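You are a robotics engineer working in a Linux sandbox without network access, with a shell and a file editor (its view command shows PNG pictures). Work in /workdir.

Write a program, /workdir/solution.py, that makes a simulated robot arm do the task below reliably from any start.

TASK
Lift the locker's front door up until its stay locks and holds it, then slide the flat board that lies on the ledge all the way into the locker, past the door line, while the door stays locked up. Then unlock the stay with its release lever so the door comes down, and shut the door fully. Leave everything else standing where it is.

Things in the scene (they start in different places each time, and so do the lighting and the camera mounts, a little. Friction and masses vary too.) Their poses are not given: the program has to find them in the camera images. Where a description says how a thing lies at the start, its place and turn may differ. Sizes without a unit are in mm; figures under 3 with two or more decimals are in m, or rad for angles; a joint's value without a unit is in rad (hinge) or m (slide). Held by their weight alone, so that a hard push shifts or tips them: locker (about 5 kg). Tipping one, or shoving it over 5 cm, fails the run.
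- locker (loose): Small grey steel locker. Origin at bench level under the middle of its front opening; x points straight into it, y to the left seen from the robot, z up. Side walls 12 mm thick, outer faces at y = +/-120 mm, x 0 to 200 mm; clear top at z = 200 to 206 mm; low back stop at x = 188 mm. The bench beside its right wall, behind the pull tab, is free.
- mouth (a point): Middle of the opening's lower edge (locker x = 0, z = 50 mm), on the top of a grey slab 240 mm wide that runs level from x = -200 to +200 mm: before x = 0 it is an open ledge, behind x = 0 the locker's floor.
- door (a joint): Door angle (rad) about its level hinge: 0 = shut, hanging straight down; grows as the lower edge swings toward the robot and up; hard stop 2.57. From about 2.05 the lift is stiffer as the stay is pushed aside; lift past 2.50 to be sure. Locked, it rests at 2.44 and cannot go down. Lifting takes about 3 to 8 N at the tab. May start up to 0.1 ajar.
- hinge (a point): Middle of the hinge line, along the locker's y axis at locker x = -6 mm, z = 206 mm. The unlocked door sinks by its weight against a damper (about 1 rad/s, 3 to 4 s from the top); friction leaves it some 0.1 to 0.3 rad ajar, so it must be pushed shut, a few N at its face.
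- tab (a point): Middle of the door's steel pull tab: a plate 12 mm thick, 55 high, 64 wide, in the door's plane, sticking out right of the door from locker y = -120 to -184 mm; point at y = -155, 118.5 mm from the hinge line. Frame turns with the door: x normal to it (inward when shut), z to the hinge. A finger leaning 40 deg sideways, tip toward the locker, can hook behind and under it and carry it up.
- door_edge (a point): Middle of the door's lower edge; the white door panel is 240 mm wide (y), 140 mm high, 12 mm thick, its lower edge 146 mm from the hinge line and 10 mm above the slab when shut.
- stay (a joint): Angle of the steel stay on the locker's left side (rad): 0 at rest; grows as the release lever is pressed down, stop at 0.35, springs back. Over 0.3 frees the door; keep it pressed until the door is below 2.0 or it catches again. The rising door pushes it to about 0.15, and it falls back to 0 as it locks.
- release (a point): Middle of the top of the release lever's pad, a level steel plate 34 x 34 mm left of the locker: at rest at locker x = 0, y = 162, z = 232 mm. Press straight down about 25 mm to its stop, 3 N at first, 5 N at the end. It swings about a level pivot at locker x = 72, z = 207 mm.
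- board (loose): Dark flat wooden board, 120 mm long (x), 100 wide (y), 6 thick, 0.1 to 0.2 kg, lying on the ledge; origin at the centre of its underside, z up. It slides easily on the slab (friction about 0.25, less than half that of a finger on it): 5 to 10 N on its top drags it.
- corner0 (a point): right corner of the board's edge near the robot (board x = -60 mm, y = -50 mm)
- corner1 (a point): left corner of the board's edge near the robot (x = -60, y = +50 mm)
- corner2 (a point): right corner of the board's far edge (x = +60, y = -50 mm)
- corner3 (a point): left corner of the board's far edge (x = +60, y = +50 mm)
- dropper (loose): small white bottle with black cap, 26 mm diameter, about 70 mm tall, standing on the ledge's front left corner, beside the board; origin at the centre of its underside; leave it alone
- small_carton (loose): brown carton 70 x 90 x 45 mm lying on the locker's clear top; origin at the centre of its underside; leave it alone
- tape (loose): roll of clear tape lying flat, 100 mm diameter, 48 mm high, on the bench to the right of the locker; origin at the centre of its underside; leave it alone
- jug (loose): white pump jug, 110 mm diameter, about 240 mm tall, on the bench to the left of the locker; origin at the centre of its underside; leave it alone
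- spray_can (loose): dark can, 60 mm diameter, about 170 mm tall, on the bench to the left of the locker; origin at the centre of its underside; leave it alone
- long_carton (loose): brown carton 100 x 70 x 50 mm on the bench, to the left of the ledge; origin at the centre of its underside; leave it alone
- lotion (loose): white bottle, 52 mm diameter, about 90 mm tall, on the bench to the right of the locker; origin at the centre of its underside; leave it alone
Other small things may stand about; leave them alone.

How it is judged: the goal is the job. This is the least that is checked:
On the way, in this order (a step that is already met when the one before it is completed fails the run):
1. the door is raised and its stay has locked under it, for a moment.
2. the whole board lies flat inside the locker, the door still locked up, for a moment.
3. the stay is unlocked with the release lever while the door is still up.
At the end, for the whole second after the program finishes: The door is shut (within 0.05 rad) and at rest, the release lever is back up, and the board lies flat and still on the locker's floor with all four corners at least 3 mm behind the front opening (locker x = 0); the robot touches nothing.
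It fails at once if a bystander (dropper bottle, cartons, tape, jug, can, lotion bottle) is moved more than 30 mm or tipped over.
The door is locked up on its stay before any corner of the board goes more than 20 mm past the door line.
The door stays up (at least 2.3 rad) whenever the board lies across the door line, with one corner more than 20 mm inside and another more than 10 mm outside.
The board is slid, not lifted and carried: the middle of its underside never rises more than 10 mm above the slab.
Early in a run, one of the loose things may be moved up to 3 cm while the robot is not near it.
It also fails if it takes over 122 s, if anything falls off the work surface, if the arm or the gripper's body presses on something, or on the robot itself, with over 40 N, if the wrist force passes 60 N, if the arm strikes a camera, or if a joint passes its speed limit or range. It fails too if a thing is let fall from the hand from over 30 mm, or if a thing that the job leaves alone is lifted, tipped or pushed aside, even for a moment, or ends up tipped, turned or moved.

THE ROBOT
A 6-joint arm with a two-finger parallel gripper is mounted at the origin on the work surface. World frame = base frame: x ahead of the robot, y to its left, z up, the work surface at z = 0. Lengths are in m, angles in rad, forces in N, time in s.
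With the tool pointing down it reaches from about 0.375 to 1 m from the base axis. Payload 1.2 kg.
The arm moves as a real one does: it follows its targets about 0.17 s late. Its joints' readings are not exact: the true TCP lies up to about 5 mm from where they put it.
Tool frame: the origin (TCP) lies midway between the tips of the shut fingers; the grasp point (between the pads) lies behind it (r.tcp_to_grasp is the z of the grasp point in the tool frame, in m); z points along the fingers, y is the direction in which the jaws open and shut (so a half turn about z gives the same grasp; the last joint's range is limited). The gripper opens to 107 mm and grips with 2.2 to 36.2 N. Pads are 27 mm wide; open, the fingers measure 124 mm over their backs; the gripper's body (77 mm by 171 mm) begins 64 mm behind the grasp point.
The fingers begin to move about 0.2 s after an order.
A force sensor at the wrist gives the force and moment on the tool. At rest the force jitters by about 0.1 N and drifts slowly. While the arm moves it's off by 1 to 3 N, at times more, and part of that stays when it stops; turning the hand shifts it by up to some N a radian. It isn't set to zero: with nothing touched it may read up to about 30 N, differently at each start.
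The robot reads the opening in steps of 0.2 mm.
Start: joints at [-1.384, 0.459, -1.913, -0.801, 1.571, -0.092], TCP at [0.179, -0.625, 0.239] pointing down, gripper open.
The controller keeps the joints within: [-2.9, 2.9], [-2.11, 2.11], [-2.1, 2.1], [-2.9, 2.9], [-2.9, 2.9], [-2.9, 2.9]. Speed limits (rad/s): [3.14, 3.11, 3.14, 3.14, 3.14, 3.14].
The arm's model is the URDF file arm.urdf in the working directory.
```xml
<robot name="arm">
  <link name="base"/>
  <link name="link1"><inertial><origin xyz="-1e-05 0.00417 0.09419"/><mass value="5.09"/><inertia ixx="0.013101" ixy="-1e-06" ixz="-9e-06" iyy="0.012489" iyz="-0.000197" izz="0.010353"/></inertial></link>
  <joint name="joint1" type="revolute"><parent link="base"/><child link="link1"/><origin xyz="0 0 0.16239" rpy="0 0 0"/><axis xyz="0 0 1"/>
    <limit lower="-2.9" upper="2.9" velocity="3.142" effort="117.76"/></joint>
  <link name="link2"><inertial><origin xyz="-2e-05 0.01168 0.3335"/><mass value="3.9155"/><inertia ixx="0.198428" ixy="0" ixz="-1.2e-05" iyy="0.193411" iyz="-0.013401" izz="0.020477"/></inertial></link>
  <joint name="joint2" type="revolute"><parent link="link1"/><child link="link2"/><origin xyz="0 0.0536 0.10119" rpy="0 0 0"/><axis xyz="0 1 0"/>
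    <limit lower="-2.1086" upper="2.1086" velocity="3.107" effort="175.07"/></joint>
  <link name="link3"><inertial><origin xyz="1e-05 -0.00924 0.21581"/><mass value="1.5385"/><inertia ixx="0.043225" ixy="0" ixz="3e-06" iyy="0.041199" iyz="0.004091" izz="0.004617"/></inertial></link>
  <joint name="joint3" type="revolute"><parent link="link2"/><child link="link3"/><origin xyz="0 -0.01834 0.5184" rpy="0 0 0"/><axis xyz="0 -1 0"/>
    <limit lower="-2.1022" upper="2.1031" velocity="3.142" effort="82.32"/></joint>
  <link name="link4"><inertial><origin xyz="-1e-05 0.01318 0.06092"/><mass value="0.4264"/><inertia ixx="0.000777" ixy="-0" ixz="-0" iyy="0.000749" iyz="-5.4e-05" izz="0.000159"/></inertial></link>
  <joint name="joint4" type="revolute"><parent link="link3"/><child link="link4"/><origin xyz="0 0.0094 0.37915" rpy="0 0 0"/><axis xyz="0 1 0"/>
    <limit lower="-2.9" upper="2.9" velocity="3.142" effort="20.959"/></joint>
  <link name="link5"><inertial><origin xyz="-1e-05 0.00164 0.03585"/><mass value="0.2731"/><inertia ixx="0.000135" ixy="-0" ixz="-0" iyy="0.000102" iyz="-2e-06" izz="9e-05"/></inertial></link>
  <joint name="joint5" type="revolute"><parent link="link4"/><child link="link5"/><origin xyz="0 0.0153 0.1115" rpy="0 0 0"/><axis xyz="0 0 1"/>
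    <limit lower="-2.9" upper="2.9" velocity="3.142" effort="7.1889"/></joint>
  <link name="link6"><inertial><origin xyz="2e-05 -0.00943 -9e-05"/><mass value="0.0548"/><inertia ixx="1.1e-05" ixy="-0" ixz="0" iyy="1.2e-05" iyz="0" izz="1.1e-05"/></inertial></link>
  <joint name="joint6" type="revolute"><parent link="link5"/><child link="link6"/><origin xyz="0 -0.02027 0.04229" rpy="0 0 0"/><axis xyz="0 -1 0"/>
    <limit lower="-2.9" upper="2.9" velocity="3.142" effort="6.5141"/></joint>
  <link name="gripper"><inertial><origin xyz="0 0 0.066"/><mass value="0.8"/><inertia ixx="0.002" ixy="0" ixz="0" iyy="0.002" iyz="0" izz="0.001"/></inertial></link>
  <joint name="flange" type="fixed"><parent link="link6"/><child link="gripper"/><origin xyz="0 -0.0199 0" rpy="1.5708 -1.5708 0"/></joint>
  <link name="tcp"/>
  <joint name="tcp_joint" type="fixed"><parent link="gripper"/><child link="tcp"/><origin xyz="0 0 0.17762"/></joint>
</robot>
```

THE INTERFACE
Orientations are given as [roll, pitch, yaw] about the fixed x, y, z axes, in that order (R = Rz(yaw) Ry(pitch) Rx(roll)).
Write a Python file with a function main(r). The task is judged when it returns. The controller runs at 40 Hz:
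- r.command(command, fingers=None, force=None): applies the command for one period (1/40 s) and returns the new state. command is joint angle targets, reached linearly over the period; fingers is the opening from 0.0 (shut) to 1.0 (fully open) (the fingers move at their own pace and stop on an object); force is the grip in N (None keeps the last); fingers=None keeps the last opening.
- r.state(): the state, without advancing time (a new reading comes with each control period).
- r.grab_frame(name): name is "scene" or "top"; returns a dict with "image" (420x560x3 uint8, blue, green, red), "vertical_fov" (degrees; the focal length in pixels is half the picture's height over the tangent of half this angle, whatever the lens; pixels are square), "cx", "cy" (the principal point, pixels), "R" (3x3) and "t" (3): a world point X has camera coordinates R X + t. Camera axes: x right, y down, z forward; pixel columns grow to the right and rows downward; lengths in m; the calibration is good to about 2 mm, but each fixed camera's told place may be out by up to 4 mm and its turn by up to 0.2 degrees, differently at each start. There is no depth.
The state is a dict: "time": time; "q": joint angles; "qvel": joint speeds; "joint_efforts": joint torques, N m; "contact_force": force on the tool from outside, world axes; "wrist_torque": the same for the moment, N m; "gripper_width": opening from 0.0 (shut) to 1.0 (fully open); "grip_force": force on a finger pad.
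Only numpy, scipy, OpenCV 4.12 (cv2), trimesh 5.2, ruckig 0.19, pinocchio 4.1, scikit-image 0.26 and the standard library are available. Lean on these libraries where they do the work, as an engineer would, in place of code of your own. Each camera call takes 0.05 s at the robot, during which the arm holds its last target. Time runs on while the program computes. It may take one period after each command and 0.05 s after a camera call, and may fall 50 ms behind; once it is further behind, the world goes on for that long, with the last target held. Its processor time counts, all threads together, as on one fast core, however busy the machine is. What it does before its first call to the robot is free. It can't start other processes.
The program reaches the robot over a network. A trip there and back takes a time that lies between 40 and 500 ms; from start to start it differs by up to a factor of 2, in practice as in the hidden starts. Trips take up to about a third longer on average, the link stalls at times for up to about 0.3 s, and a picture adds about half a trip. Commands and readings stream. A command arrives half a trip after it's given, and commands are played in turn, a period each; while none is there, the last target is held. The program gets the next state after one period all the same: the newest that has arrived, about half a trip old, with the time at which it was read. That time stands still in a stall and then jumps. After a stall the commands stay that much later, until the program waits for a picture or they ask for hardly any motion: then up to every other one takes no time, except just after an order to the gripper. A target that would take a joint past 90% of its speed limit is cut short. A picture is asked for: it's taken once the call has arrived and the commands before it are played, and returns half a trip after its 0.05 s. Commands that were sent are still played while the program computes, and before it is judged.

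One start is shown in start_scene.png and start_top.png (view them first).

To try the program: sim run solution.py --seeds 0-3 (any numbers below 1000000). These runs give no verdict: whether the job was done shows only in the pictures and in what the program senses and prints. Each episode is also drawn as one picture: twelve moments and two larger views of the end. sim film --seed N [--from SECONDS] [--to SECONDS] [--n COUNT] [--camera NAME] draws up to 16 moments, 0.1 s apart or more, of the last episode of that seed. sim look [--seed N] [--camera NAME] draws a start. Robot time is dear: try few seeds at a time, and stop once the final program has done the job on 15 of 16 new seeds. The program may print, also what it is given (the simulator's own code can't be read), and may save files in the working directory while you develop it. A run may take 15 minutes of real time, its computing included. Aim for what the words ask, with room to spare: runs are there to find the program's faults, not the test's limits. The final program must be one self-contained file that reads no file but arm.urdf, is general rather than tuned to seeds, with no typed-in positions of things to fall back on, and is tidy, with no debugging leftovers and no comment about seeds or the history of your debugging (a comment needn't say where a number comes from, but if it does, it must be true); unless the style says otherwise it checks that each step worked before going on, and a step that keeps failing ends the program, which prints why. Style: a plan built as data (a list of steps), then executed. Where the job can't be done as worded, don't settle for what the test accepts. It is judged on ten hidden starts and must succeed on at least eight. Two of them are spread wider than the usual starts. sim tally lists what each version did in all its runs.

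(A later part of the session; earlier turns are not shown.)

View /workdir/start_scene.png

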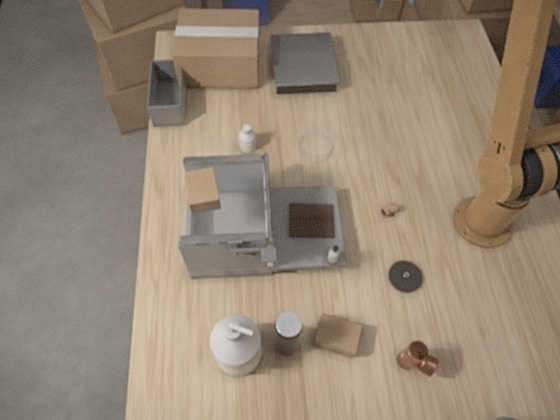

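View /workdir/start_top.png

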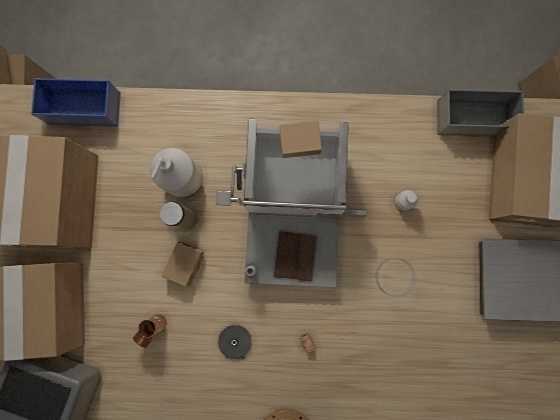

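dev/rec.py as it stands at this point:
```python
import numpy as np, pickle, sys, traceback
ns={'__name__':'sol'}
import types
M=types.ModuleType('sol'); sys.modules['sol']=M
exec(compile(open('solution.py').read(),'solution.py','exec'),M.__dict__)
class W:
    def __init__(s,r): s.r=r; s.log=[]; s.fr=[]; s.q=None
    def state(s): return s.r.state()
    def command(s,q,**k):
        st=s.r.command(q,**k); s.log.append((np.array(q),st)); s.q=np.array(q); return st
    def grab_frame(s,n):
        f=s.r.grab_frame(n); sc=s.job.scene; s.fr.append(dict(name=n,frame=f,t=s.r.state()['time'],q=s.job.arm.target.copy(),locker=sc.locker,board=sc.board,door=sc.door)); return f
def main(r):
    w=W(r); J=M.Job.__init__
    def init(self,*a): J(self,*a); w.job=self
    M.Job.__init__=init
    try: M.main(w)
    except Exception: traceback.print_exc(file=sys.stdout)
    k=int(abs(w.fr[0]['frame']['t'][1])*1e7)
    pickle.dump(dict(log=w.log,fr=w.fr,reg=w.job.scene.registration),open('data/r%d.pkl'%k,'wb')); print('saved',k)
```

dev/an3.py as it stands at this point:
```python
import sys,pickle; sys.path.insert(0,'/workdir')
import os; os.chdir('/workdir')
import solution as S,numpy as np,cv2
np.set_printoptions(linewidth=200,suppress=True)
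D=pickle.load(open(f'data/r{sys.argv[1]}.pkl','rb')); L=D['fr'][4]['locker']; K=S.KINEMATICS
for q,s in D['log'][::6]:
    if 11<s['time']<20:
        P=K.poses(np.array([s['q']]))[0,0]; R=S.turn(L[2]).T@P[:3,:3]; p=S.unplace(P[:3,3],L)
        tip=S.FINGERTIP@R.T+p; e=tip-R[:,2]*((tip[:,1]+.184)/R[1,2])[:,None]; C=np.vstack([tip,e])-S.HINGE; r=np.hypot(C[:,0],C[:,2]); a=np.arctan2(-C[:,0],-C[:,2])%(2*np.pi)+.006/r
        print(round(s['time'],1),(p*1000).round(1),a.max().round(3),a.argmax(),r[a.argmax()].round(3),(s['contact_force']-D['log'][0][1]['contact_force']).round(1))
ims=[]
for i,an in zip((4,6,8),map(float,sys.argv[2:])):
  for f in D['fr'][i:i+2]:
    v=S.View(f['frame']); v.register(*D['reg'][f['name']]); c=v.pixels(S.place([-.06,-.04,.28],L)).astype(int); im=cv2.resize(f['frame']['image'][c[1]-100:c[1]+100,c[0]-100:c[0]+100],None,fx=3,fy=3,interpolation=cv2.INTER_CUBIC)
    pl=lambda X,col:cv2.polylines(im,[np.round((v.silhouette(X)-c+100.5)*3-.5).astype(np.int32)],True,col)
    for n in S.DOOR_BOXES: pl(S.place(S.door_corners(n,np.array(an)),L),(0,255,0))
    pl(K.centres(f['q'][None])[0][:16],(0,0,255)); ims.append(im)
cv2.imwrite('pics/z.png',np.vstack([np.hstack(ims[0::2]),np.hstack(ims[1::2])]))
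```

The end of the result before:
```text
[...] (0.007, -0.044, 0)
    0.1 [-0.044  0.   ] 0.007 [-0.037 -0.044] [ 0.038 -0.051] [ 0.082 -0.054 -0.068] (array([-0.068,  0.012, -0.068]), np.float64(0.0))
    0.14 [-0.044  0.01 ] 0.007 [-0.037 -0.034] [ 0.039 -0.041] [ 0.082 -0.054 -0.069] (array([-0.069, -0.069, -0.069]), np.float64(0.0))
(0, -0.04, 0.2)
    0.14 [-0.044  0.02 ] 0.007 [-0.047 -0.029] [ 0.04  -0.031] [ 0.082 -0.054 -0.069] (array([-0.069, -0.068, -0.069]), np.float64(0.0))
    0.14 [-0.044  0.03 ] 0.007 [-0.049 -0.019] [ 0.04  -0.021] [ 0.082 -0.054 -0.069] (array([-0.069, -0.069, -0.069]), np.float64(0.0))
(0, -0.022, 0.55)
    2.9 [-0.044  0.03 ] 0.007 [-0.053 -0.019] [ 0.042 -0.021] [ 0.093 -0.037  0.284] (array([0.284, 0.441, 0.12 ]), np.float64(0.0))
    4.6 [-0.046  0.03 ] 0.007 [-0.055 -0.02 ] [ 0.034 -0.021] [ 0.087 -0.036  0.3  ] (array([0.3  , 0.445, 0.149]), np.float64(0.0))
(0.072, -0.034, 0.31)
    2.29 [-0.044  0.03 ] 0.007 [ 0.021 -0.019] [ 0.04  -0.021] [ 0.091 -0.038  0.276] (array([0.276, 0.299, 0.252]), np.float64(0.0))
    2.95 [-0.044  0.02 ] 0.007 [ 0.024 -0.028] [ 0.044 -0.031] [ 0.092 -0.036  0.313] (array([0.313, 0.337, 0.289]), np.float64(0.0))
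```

```bash
cd /workdir; sim run dev/rec.py --seeds 8-11 | grep -v "room 2\|done: find\|done: take\|done: conf"
```

```text
seed 8: ran (82.99 s, 3.84 s of it while the program computed)
  peaks (forces smoothed over 0.04 s; joint_speed as a share of its limit): {'wrist_N': 14.06, 'joint_speed': 0.58}
  printed:
          [0.6112 0.1199 0.1103] [-0.0994 -0.0344 -0.1417] -0.004
    door at nearly 2.4840000000000004
     19.4 s  done: lift the door onto its stay
          [0.611  0.1198 0.1084] [-0.0994 -0.0344 -0.1417] 2.452
          [0.6111 0.1197 0.1089] [-0.0992 -0.0349 -0.1731] 2.452
    stroke [-0.0992 -0.0349 -0.1731] -> [ 0.0039 -0.0423  0.0535] [-0.1325 -0.0392 -0.0275 -0.054 ] [60. 48. 64. 48.]
    touch 0.0011938856989462596
     37.7 s  done: draw the board into the opening
          [0.6109 0.12   0.1063] [ 0.0048 -0.0478 -0.0075] 2.452
    room 18.2 -1
    stroke [ 0.0048 -0.0478 -0.0075] -> [ 0.0835 -0.0537 -0.06  ] [-0.0392 -0.0575  0.039  -0.061 ] [68. 44. 78. 12.]
    touch 0.001779490016117984
     50.0 s  done: slide the board all the way in
          [0.6106 0.1206 0.1037] [ 0.0769 -0.0494  0.0352] 2.452
    room 17.5 -1
          [0.6106 0.1206 0.1037] [ 0.0769 -0.0494  0.0352] 2.452
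    pad stop 3.4782808713666498
     68.2 s  done: press the release lever
          [0.6111 0.1202 0.1101] [ 0.0769 -0.0494  0.0352] 0.176
    door stop 3.4245463125158127
     80.7 s  done: push the door shut
          [0.6115 0.1196 0.1118] [ 0.0769 -0.0494  0.0352] -0.008
          [0.6114 0.1195 0.1124] [ 0.0827 -0.0469  0.1016] -0.008
    Finished: door at -0.008 rad, board 18 mm behind the door line.
    saved 6056629
seed 9: ran (82.13 s, 4.21 s of it while the program computed)
  peaks (forces smoothed over 0.04 s; joint_speed as a share of its limit): {'wrist_N': 15.24, 'joint_speed': 0.57}
  printed:
          [0.6193 0.0152 0.1229] [-0.1289  0.0134  0.0384] 0.052
    door at nearly 2.5080000000000005
     19.0 s  done: lift the door onto its stay
          [0.6191 0.0155 0.1217] [-0.1289  0.0134  0.0384] 2.404
          [0.6192 0.0152 0.1228] [-0.1282  0.0135  0.0433] 2.404
    stroke [-0.1282  0.0135  0.0433] -> [ 0.0007 -0.0433  0.0437] [-0.1446  0.0208 -0.0157 -0.036 ] [58. 44. 70. 40.]
    touch 0.001094163621721543
     40.3 s  done: draw the board into the opening
          [0.6201 0.0151 0.1232] [-0.0045 -0.0465 -0.1708] 2.404
    room 19.9 -1
    stroke [-0.0045 -0.0465 -0.1708] -> [ 0.0823 -0.054  -0.0683] [-0.0496 -0.0488  0.0377 -0.061 ] [69. 32. 76.  0.]
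    touch 0.0016797679388931336
     52.4 s  done: slide the board all the way in
          [0.6199 0.015  0.1244] [ 0.0789 -0.0575 -0.1148] 2.404
    room 19.8 -1
          [0.6199 0.015  0.1244] [ 0.0789 -0.0575 -0.1148] 2.404
    pad stop 3.449091749492012
     70.0 s  done: press the release lever
          [0.6197 0.0152 0.1197] [ 0.0789 -0.0575 -0.1148] 0.208
    door stop 3.0328248945072094
     79.7 s  done: push the door shut
          [0.6199 0.0149 0.1254] [ 0.0789 -0.0575 -0.1148] 0.012
          [0.6199 0.0149 0.1251] [ 0.0796 -0.0569 -0.1039] 0.012
    Finished: door at 0.012 rad, board 15 mm behind the door line.
    saved 6161442
seed 10: ran (81.98 s, 4.68 s of it while the program computed)
  peaks (forces smoothed over 0.04 s; joint_speed as a share of its limit): {'wrist_N': 15.51, 'joint_speed': 0.57}
  printed:
          [ 0.6213 -0.1245 -0.1448] [-0.1205 -0.0029  0.0657] 0.1
    door at nearly 2.4760000000000004
     18.7 s  done: lift the door onto its stay
          [ 0.6213 -0.1243 -0.1457] [-0.1205 -0.0029  0.0657] 2.424
          [ 0.6213 -0.1244 -0.1454] [-0.1209 -0.0021  0.0617] 2.424
    stroke [-0.1209 -0.0021  0.0617] -> [ 0.0003 -0.0433  0.0439] [-0.1374  0.0049 -0.016  -0.036 ] [62. 44. 72. 44.]
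    touch 0.0011938856989463014
     39.4 s  done: draw the board into the opening
          [ 0.6213 -0.1246 -0.1458] [-0.0017 -0.0469 -0.0748] 2.424
    room 18.2 -1
    stroke [-0.0017 -0.0469 -0.0748] -> [ 0.0848 -0.0535 -0.0565] [-0.0463 -0.0536  0.0403 -0.061 ] [70. 31. 78.  8.]
    touch 0.0018791389019026915
     50.9 s  done: slide the board all the way in
          [ 0.6195 -0.1239 -0.1536] [ 0.089  -0.0545 -0.02  ] 2.424
    room 18.2 -1
          [ 0.6195 -0.1239 -0.1536] [ 0.089  -0.0545 -0.02  ] 2.424
    pad stop 3.468575417686223
     68.5 s  done: press the release lever
          [ 0.6216 -0.1254 -0.1543] [ 0.089  -0.0545 -0.02  ] 0.192
    door stop 3.324255204569048
     79.7 s  done: push the door shut
          [ 0.6211 -0.1244 -0.1449] [ 0.089  -0.0545 -0.02  ] 0.004
          [ 0.6213 -0.1245 -0.1445] [ 0.0862 -0.0543 -0.0193] 0.004
    Finished: door at 0.004 rad, board 25 mm behind the door line.
    saved 5835140
seed 11: ran (89.54 s, 5.05 s of it while the program computed)
  peaks (forces smoothed over 0.04 s; joint_speed as a share of its limit): {'wrist_N': 14.06, 'joint_speed': 0.57}
  printed:
          [ 0.6143  0.0392 -0.1898] [-0.1057 -0.0194  0.0279] 0.0
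    door at nearly 2.4600000000000004
     20.4 s  done: lift the door onto its stay
          [ 0.6148  0.0389 -0.1926] [-0.1057 -0.0194  0.0279] 2.448
          [ 0.6148  0.0388 -0.1924] [-0.1062 -0.0194  0.0392] 2.448
    stroke [-0.1062 -0.0194  0.0392] -> [ 0.0006 -0.0451 -0.0343] [-0.1384 -0.0126 -0.0311 -0.036 ] [62. 71. 74. 56.]
    touch 0.000994441544496624
     40.5 s  done: draw the board into the opening
          [ 0.6147  0.0391 -0.1932] [-0.0009 -0.048  -0.0925] 2.448
    room 12.6 -1
    stroke [-0.0009 -0.048  -0.0925] -> [ 0.0762 -0.0541 -0.0669] [-0.0476 -0.0537  0.0296 -0.061 ] [68. 56. 80. 32.]
    touch 0.0015800458616682966
     54.1 s  done: slide the board all the way in
          [ 0.6151  0.0387 -0.1908] [ 0.0745 -0.053  -0.0588] 2.448
    room 13.1 -1
          [ 0.6151  0.0387 -0.1908] [ 0.0745 -0.053  -0.0588] 2.448
    pad stop 3.588239134100321
     72.9 s  done: press the release lever
          [ 0.6155  0.0397 -0.1876] [ 0.0745 -0.053  -0.0588] 0.168
    door stop 3.5691918940057703
     87.0 s  done: push the door shut
          [ 0.6149  0.0389 -0.1869] [ 0.0745 -0.053  -0.0588] -0.012
          [ 0.6148  0.0391 -0.1869] [ 0.0762 -0.0532 -0.0753] -0.012
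    Finished: door at -0.012 rad, board 13 mm behind the door line.
    saved 6080984
seed 8 drawn, picture: /workdir/pics/film_29_8.png
seed 9 drawn, picture: /workdir/pics/film_29_9.png
seed 10 drawn, picture: /workdir/pics/film_29_10.png
seed 11 drawn, picture: /workdir/pics/film_29_11.png
4 run
```

```bash
cd /workdir; python3 dev/an2.py 6056629 6161442 5835140 6080984 | grep -v false; cp pics/z.png pics/z2.png; python3 dev/an3.py 6161442 2.508 2.404 2.44 >/dev/null; python3 dev/fit.py | sed -n 1,3p\;21,28p
```

View /workdir/pics/z2.png

View /workdir/pics/z.png

```text
6056629
  t=3.9 lm=2.218 door=-0.004 [-0.004  0.1  ] 181/78 board=[-99.5 -34.4  -8. ] [2.867 2.23 ] rear=-166 tilt=70 az=95
  t=13.5 lm=1.939 door=2.484 [2.484 2.484] 283/44 board=[-99.8 -34.7 -10.3] [1.446 0.07 ] rear=-168 tilt=70 az=90
  t=18.9 lm=1.932 door=2.452 [2.452 2.452] 269/51 board=[-97.5 -34.3  -8.1] [1.4 0. ] rear=-164 tilt=70 az=95
  t=19.8 lm=1.933 door=2.452 [2.452 2.448] 270/52 board=[-99.2 -34.9  -9.9] [1.401 0.   ] rear=-167 tilt=70 az=95
  t=37.2 lm=1.729 door=2.448 [2.448 2.452] 140/40 board=[  4.9 -47.8  -0.5] [0.635 0.611] rear=-56 tilt=64 az=48
  t=49.5 lm=1.705 door=2.452 [2.448 2.456] 164/47 board=[ 84.3 -48.    6.5] [0.694 0.539] rear=19 tilt=78 az=12
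  t=67.7 lm=1.561 door=0.176 [0.184 0.02 ] 149/69 board=[ 82.  -48.1   5.2] [0.586 0.322] rear=18 tilt=30 az=-130
  t=80.3 lm=2.197 door=-0.008 [-0.012  0.1  ] 194/52 board=[ 81.6 -47.    6.9] [0.567 0.556] rear=16 tilt=55 az=55
  t=81.1 lm=2.195 door=-0.008 [-0.008  0.1  ] 184/42 board=[ 82.6 -46.9   5.9] [0.595 0.515] rear=18 tilt=55 az=55
6161442
  t=3.8 lm=1.739 door=0.048 [0.06  0.044] 89/7 board=[-128.7   13.3    2.3] [2.637 2.431] rear=-191 tilt=70 az=95
  t=13.4 lm=1.493 door=2.508 [2.504 2.52 ] 204/9 board=[-128.2   12.7    1.5] [1.793 1.5  ] rear=-189 tilt=70 az=90
  t=18.4 lm=1.444 door=2.404 [2.404 2.416] 225/49 board=[-128.1   12.5    2.3] [1.613 1.427] rear=-190 tilt=70 az=95
  t=19.4 lm=1.447 door=2.404 [2.404 2.412] 218/44 board=[-128.2   13.5    2.5] [1.611 1.436] rear=-190 tilt=70 az=95
  t=39.8 lm=1.260 door=2.408 [2.408 2.436] 71/19 board=[ -4.5 -46.5  -9.8] [0.423 0.477] rear=-72 tilt=70 az=40
  t=51.9 lm=1.229 door=2.408 [2.412 2.408] 108/40 board=[ 78.9 -57.5  -6.6] [0.724 0.723] rear=14 tilt=76 az=-0
  t=69.6 lm=1.264 door=0.208 [0.208 0.172] 63/19 board=[102.3 -56.8  -3. ] [0.644 0.213] rear=40 tilt=30 az=-130
  t=79.2 lm=1.763 door=0.012 [0.012 0.044] 92/19 board=[ 79.6 -57.2  -6. ] [0.722 0.815] rear=15 tilt=50 az=75
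  t=80.2 lm=1.766 door=0.016 [0.016 0.044] 85/9 board=[ 79.5 -57.2  -6. ] [0.72  0.792] rear=15 tilt=50 az=75
5835140
  t=3.4 lm=1.912 door=0.096 [0.1   0.096] 164/74 board=[-120.2   -2.9    3.8] [2.41 2.1 ] rear=-183 tilt=70 az=95
  t=12.8 lm=1.736 door=2.476 [2.476 2.484] 237/41 board=[-119.6   -3.2    3.6] [1.461 1.805] rear=-183 tilt=70 az=90
  t=18.3 lm=1.725 door=2.424 [2.424 2.432] 258/33 board=[-120.9   -2.3    3.6] [1.418 1.656] rear=-184 tilt=70 az=95
  t=19.1 lm=1.717 door=2.424 [2.42  2.432] 256/36 board=[-120.9   -2.1    3.5] [1.416 1.659] rear=-184 tilt=70 az=95
  t=38.9 lm=1.507 door=2.424 [2.424 2.432] 119/55 board=[ -1.7 -46.9  -4.3] [0.558 0.552] rear=-65 tilt=72 az=44
  t=50.4 lm=1.501 door=2.444 [2.44  2.464] 171/65 board=[ 89.7 -54.4   0. ] [0.702 0.732] rear=30 tilt=78 az=8
  t=68.0 lm=1.602 door=0.192 [0.192 0.192] 97/19 board=[122.7 -48.9   6.7] [0.395 0.027] rear=57 tilt=30 az=-130
  t=79.3 lm=1.898 door=0.004 [0.012 0.   ] 157/26 board=[ 87.  -55.2  -0.2] [0.449 0.633] rear=27 tilt=50 az=79
  t=80.1 lm=1.895 door=0.004 [0.012 0.   ] 157/23 board=[ 86.5 -54.2  -1.2] [0.447 0.612] rear=25 tilt=50 az=79
6080984
  t=3.7 lm=1.939 door=0.000 [0. 0.] 129/36 board=[-106.1  -18.9    1.8] [2.543 2.238] rear=-168 tilt=70 az=95
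  t=13.6 lm=1.736 door=2.460 [2.46  2.464] 212/9 board=[-106.   -19.     2.5] [1.32  1.442] rear=-168 tilt=70 az=98
  t=19.8 lm=1.707 door=2.448 [2.448 2.452] 259/25 board=[-106.1  -19.5    2.3] [1.333 1.429] rear=-168 tilt=70 az=105
  t=20.9 lm=1.715 door=2.448 [2.444 2.452] 247/19 board=[-106.2  -19.4    2.2] [1.323 1.433] rear=-168 tilt=70 az=105
  t=40.0 lm=1.503 door=2.444 [2.448 2.444] 165/34 board=[ -0.9 -48.   -5.3] [0.516 0.419] rear=-65 tilt=74 az=56
  t=53.4 lm=1.577 door=2.444 [2.444 2.452] 140/30 board=[ 74.5 -53.   -3.4] [0.756 0.529] rear=12 tilt=80 az=32
  t=72.3 lm=1.516 door=0.168 [0.168 0.168] 100/1 board=[ 77.  -54.7  -3.3] [0.657 0.   ] rear=14 tilt=30 az=-130
  t=86.5 lm=1.984 door=-0.012 [-0.012 -0.012] 210/32 board=[ 76.3 -53.3  -4.3] [0.661 0.473] rear=13 tilt=55 az=70
  t=87.5 lm=1.977 door=-0.008 [-0.008 -0.012] 204/24 board=[ 75.3 -53.1  -4. ] [0.628 0.486] rear=12 tilt=55 az=70
[134.729   0.      0.   ] [-0.095  0.028  0.046  0.481 -0.213  0.474  0.277  0.076  0.238  0.008 -0.005  0.083  0.063  0.08   0.274  0.287  0.035  0.155  0.065  0.095  0.04   0.188  0.09   0.163  0.108]
[171.61    0.296   0.   ] [-0.121 -0.067  0.023  0.188 -0.217  0.343  0.126 -0.076  0.197 -0.153 -0.023 -0.008 -0.043  0.049  0.08  -0.091  0.019  0.15  -0.06   0.174 -0.138  0.17  -0.099  0.073  0.011]
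[173.42    0.191  -0.564] [-0.234 -0.056 -0.02   0.226 -0.232  0.325  0.078 -0.112  0.151 -0.106 -0.034 -0.079 -0.036  0.053  0.061 -0.094  0.005  0.067 -0.058  0.098 -0.111  0.09  -0.078  0.03   0.008]
r5835140.pkl yaw 0.08 -0.11 r [17.186 -8.055] travel [121.202 -41.795] daz -0.0 slip [ 1.806 -0.639] F 7.1
r5835140.pkl yaw -0.1 0.0 r [43.535  7.047] travel [86.649 -6.75 ] daz -0.4 slip [-4.436  4.572] F 7.0
r6056629.pkl yaw -0.12 -0.01 r [33.425  5.595] travel [104.929 -15.183] daz -0.0 slip [0.479 2.049] F 7.1
r6056629.pkl yaw -0.01 0.11 r [44.332  9.95 ] travel [78.435 -3.144] daz -0.56 slip [-1.852  2.157] F 6.9
r6161442.pkl yaw 0.02 -0.17 r [15.834 -8.202] travel [128.713 -57.901] daz -0.07 slip [ 2.    -0.996] F 7.2
r6161442.pkl yaw -0.17 -0.11 r [45.168  2.249] travel [ 87.447 -12.164] daz -0.56 slip [3.768 1.873] F 7.1
r6080984.pkl yaw 0.04 -0.09 r [32.286 -6.628] travel [107.29  -23.528] daz -0.26 slip [0.911 0.805] F 7.4
r6080984.pkl yaw -0.1 -0.06 r [46.596  5.837] travel [78.22  -7.951] daz -0.42 slip [ 1.864 -0.291] F 7.3
Traceback (most recent call last):
  File "/workdir/dev/an3.py", line 16, in <module>
    for n in S.DOOR_BOXES: pl(S.place(S.door_corners(n,np.array(an)),L),(0,255,0))
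                                      ~~~~~~~~~~~~~~^^^^^^^^^^^^^^^^
  File "/workdir/solution.py", line 91, in door_corners
    return HINGE + box_corners(box) @ np.array([inward, [0.0, 1.0, 0.0], up])
                   ~~~~~~~~~~~~~~~~~^~~~~~~~~~~~~~~~~~~~~~~~~~~~~~~~~~~~~~~~~
numpy._core._exceptions._UFuncNoLoopError: ufunc 'matmul' did not contain a loop with signature matching types (dtype('<U1'), dtype('float64')) -> None
```

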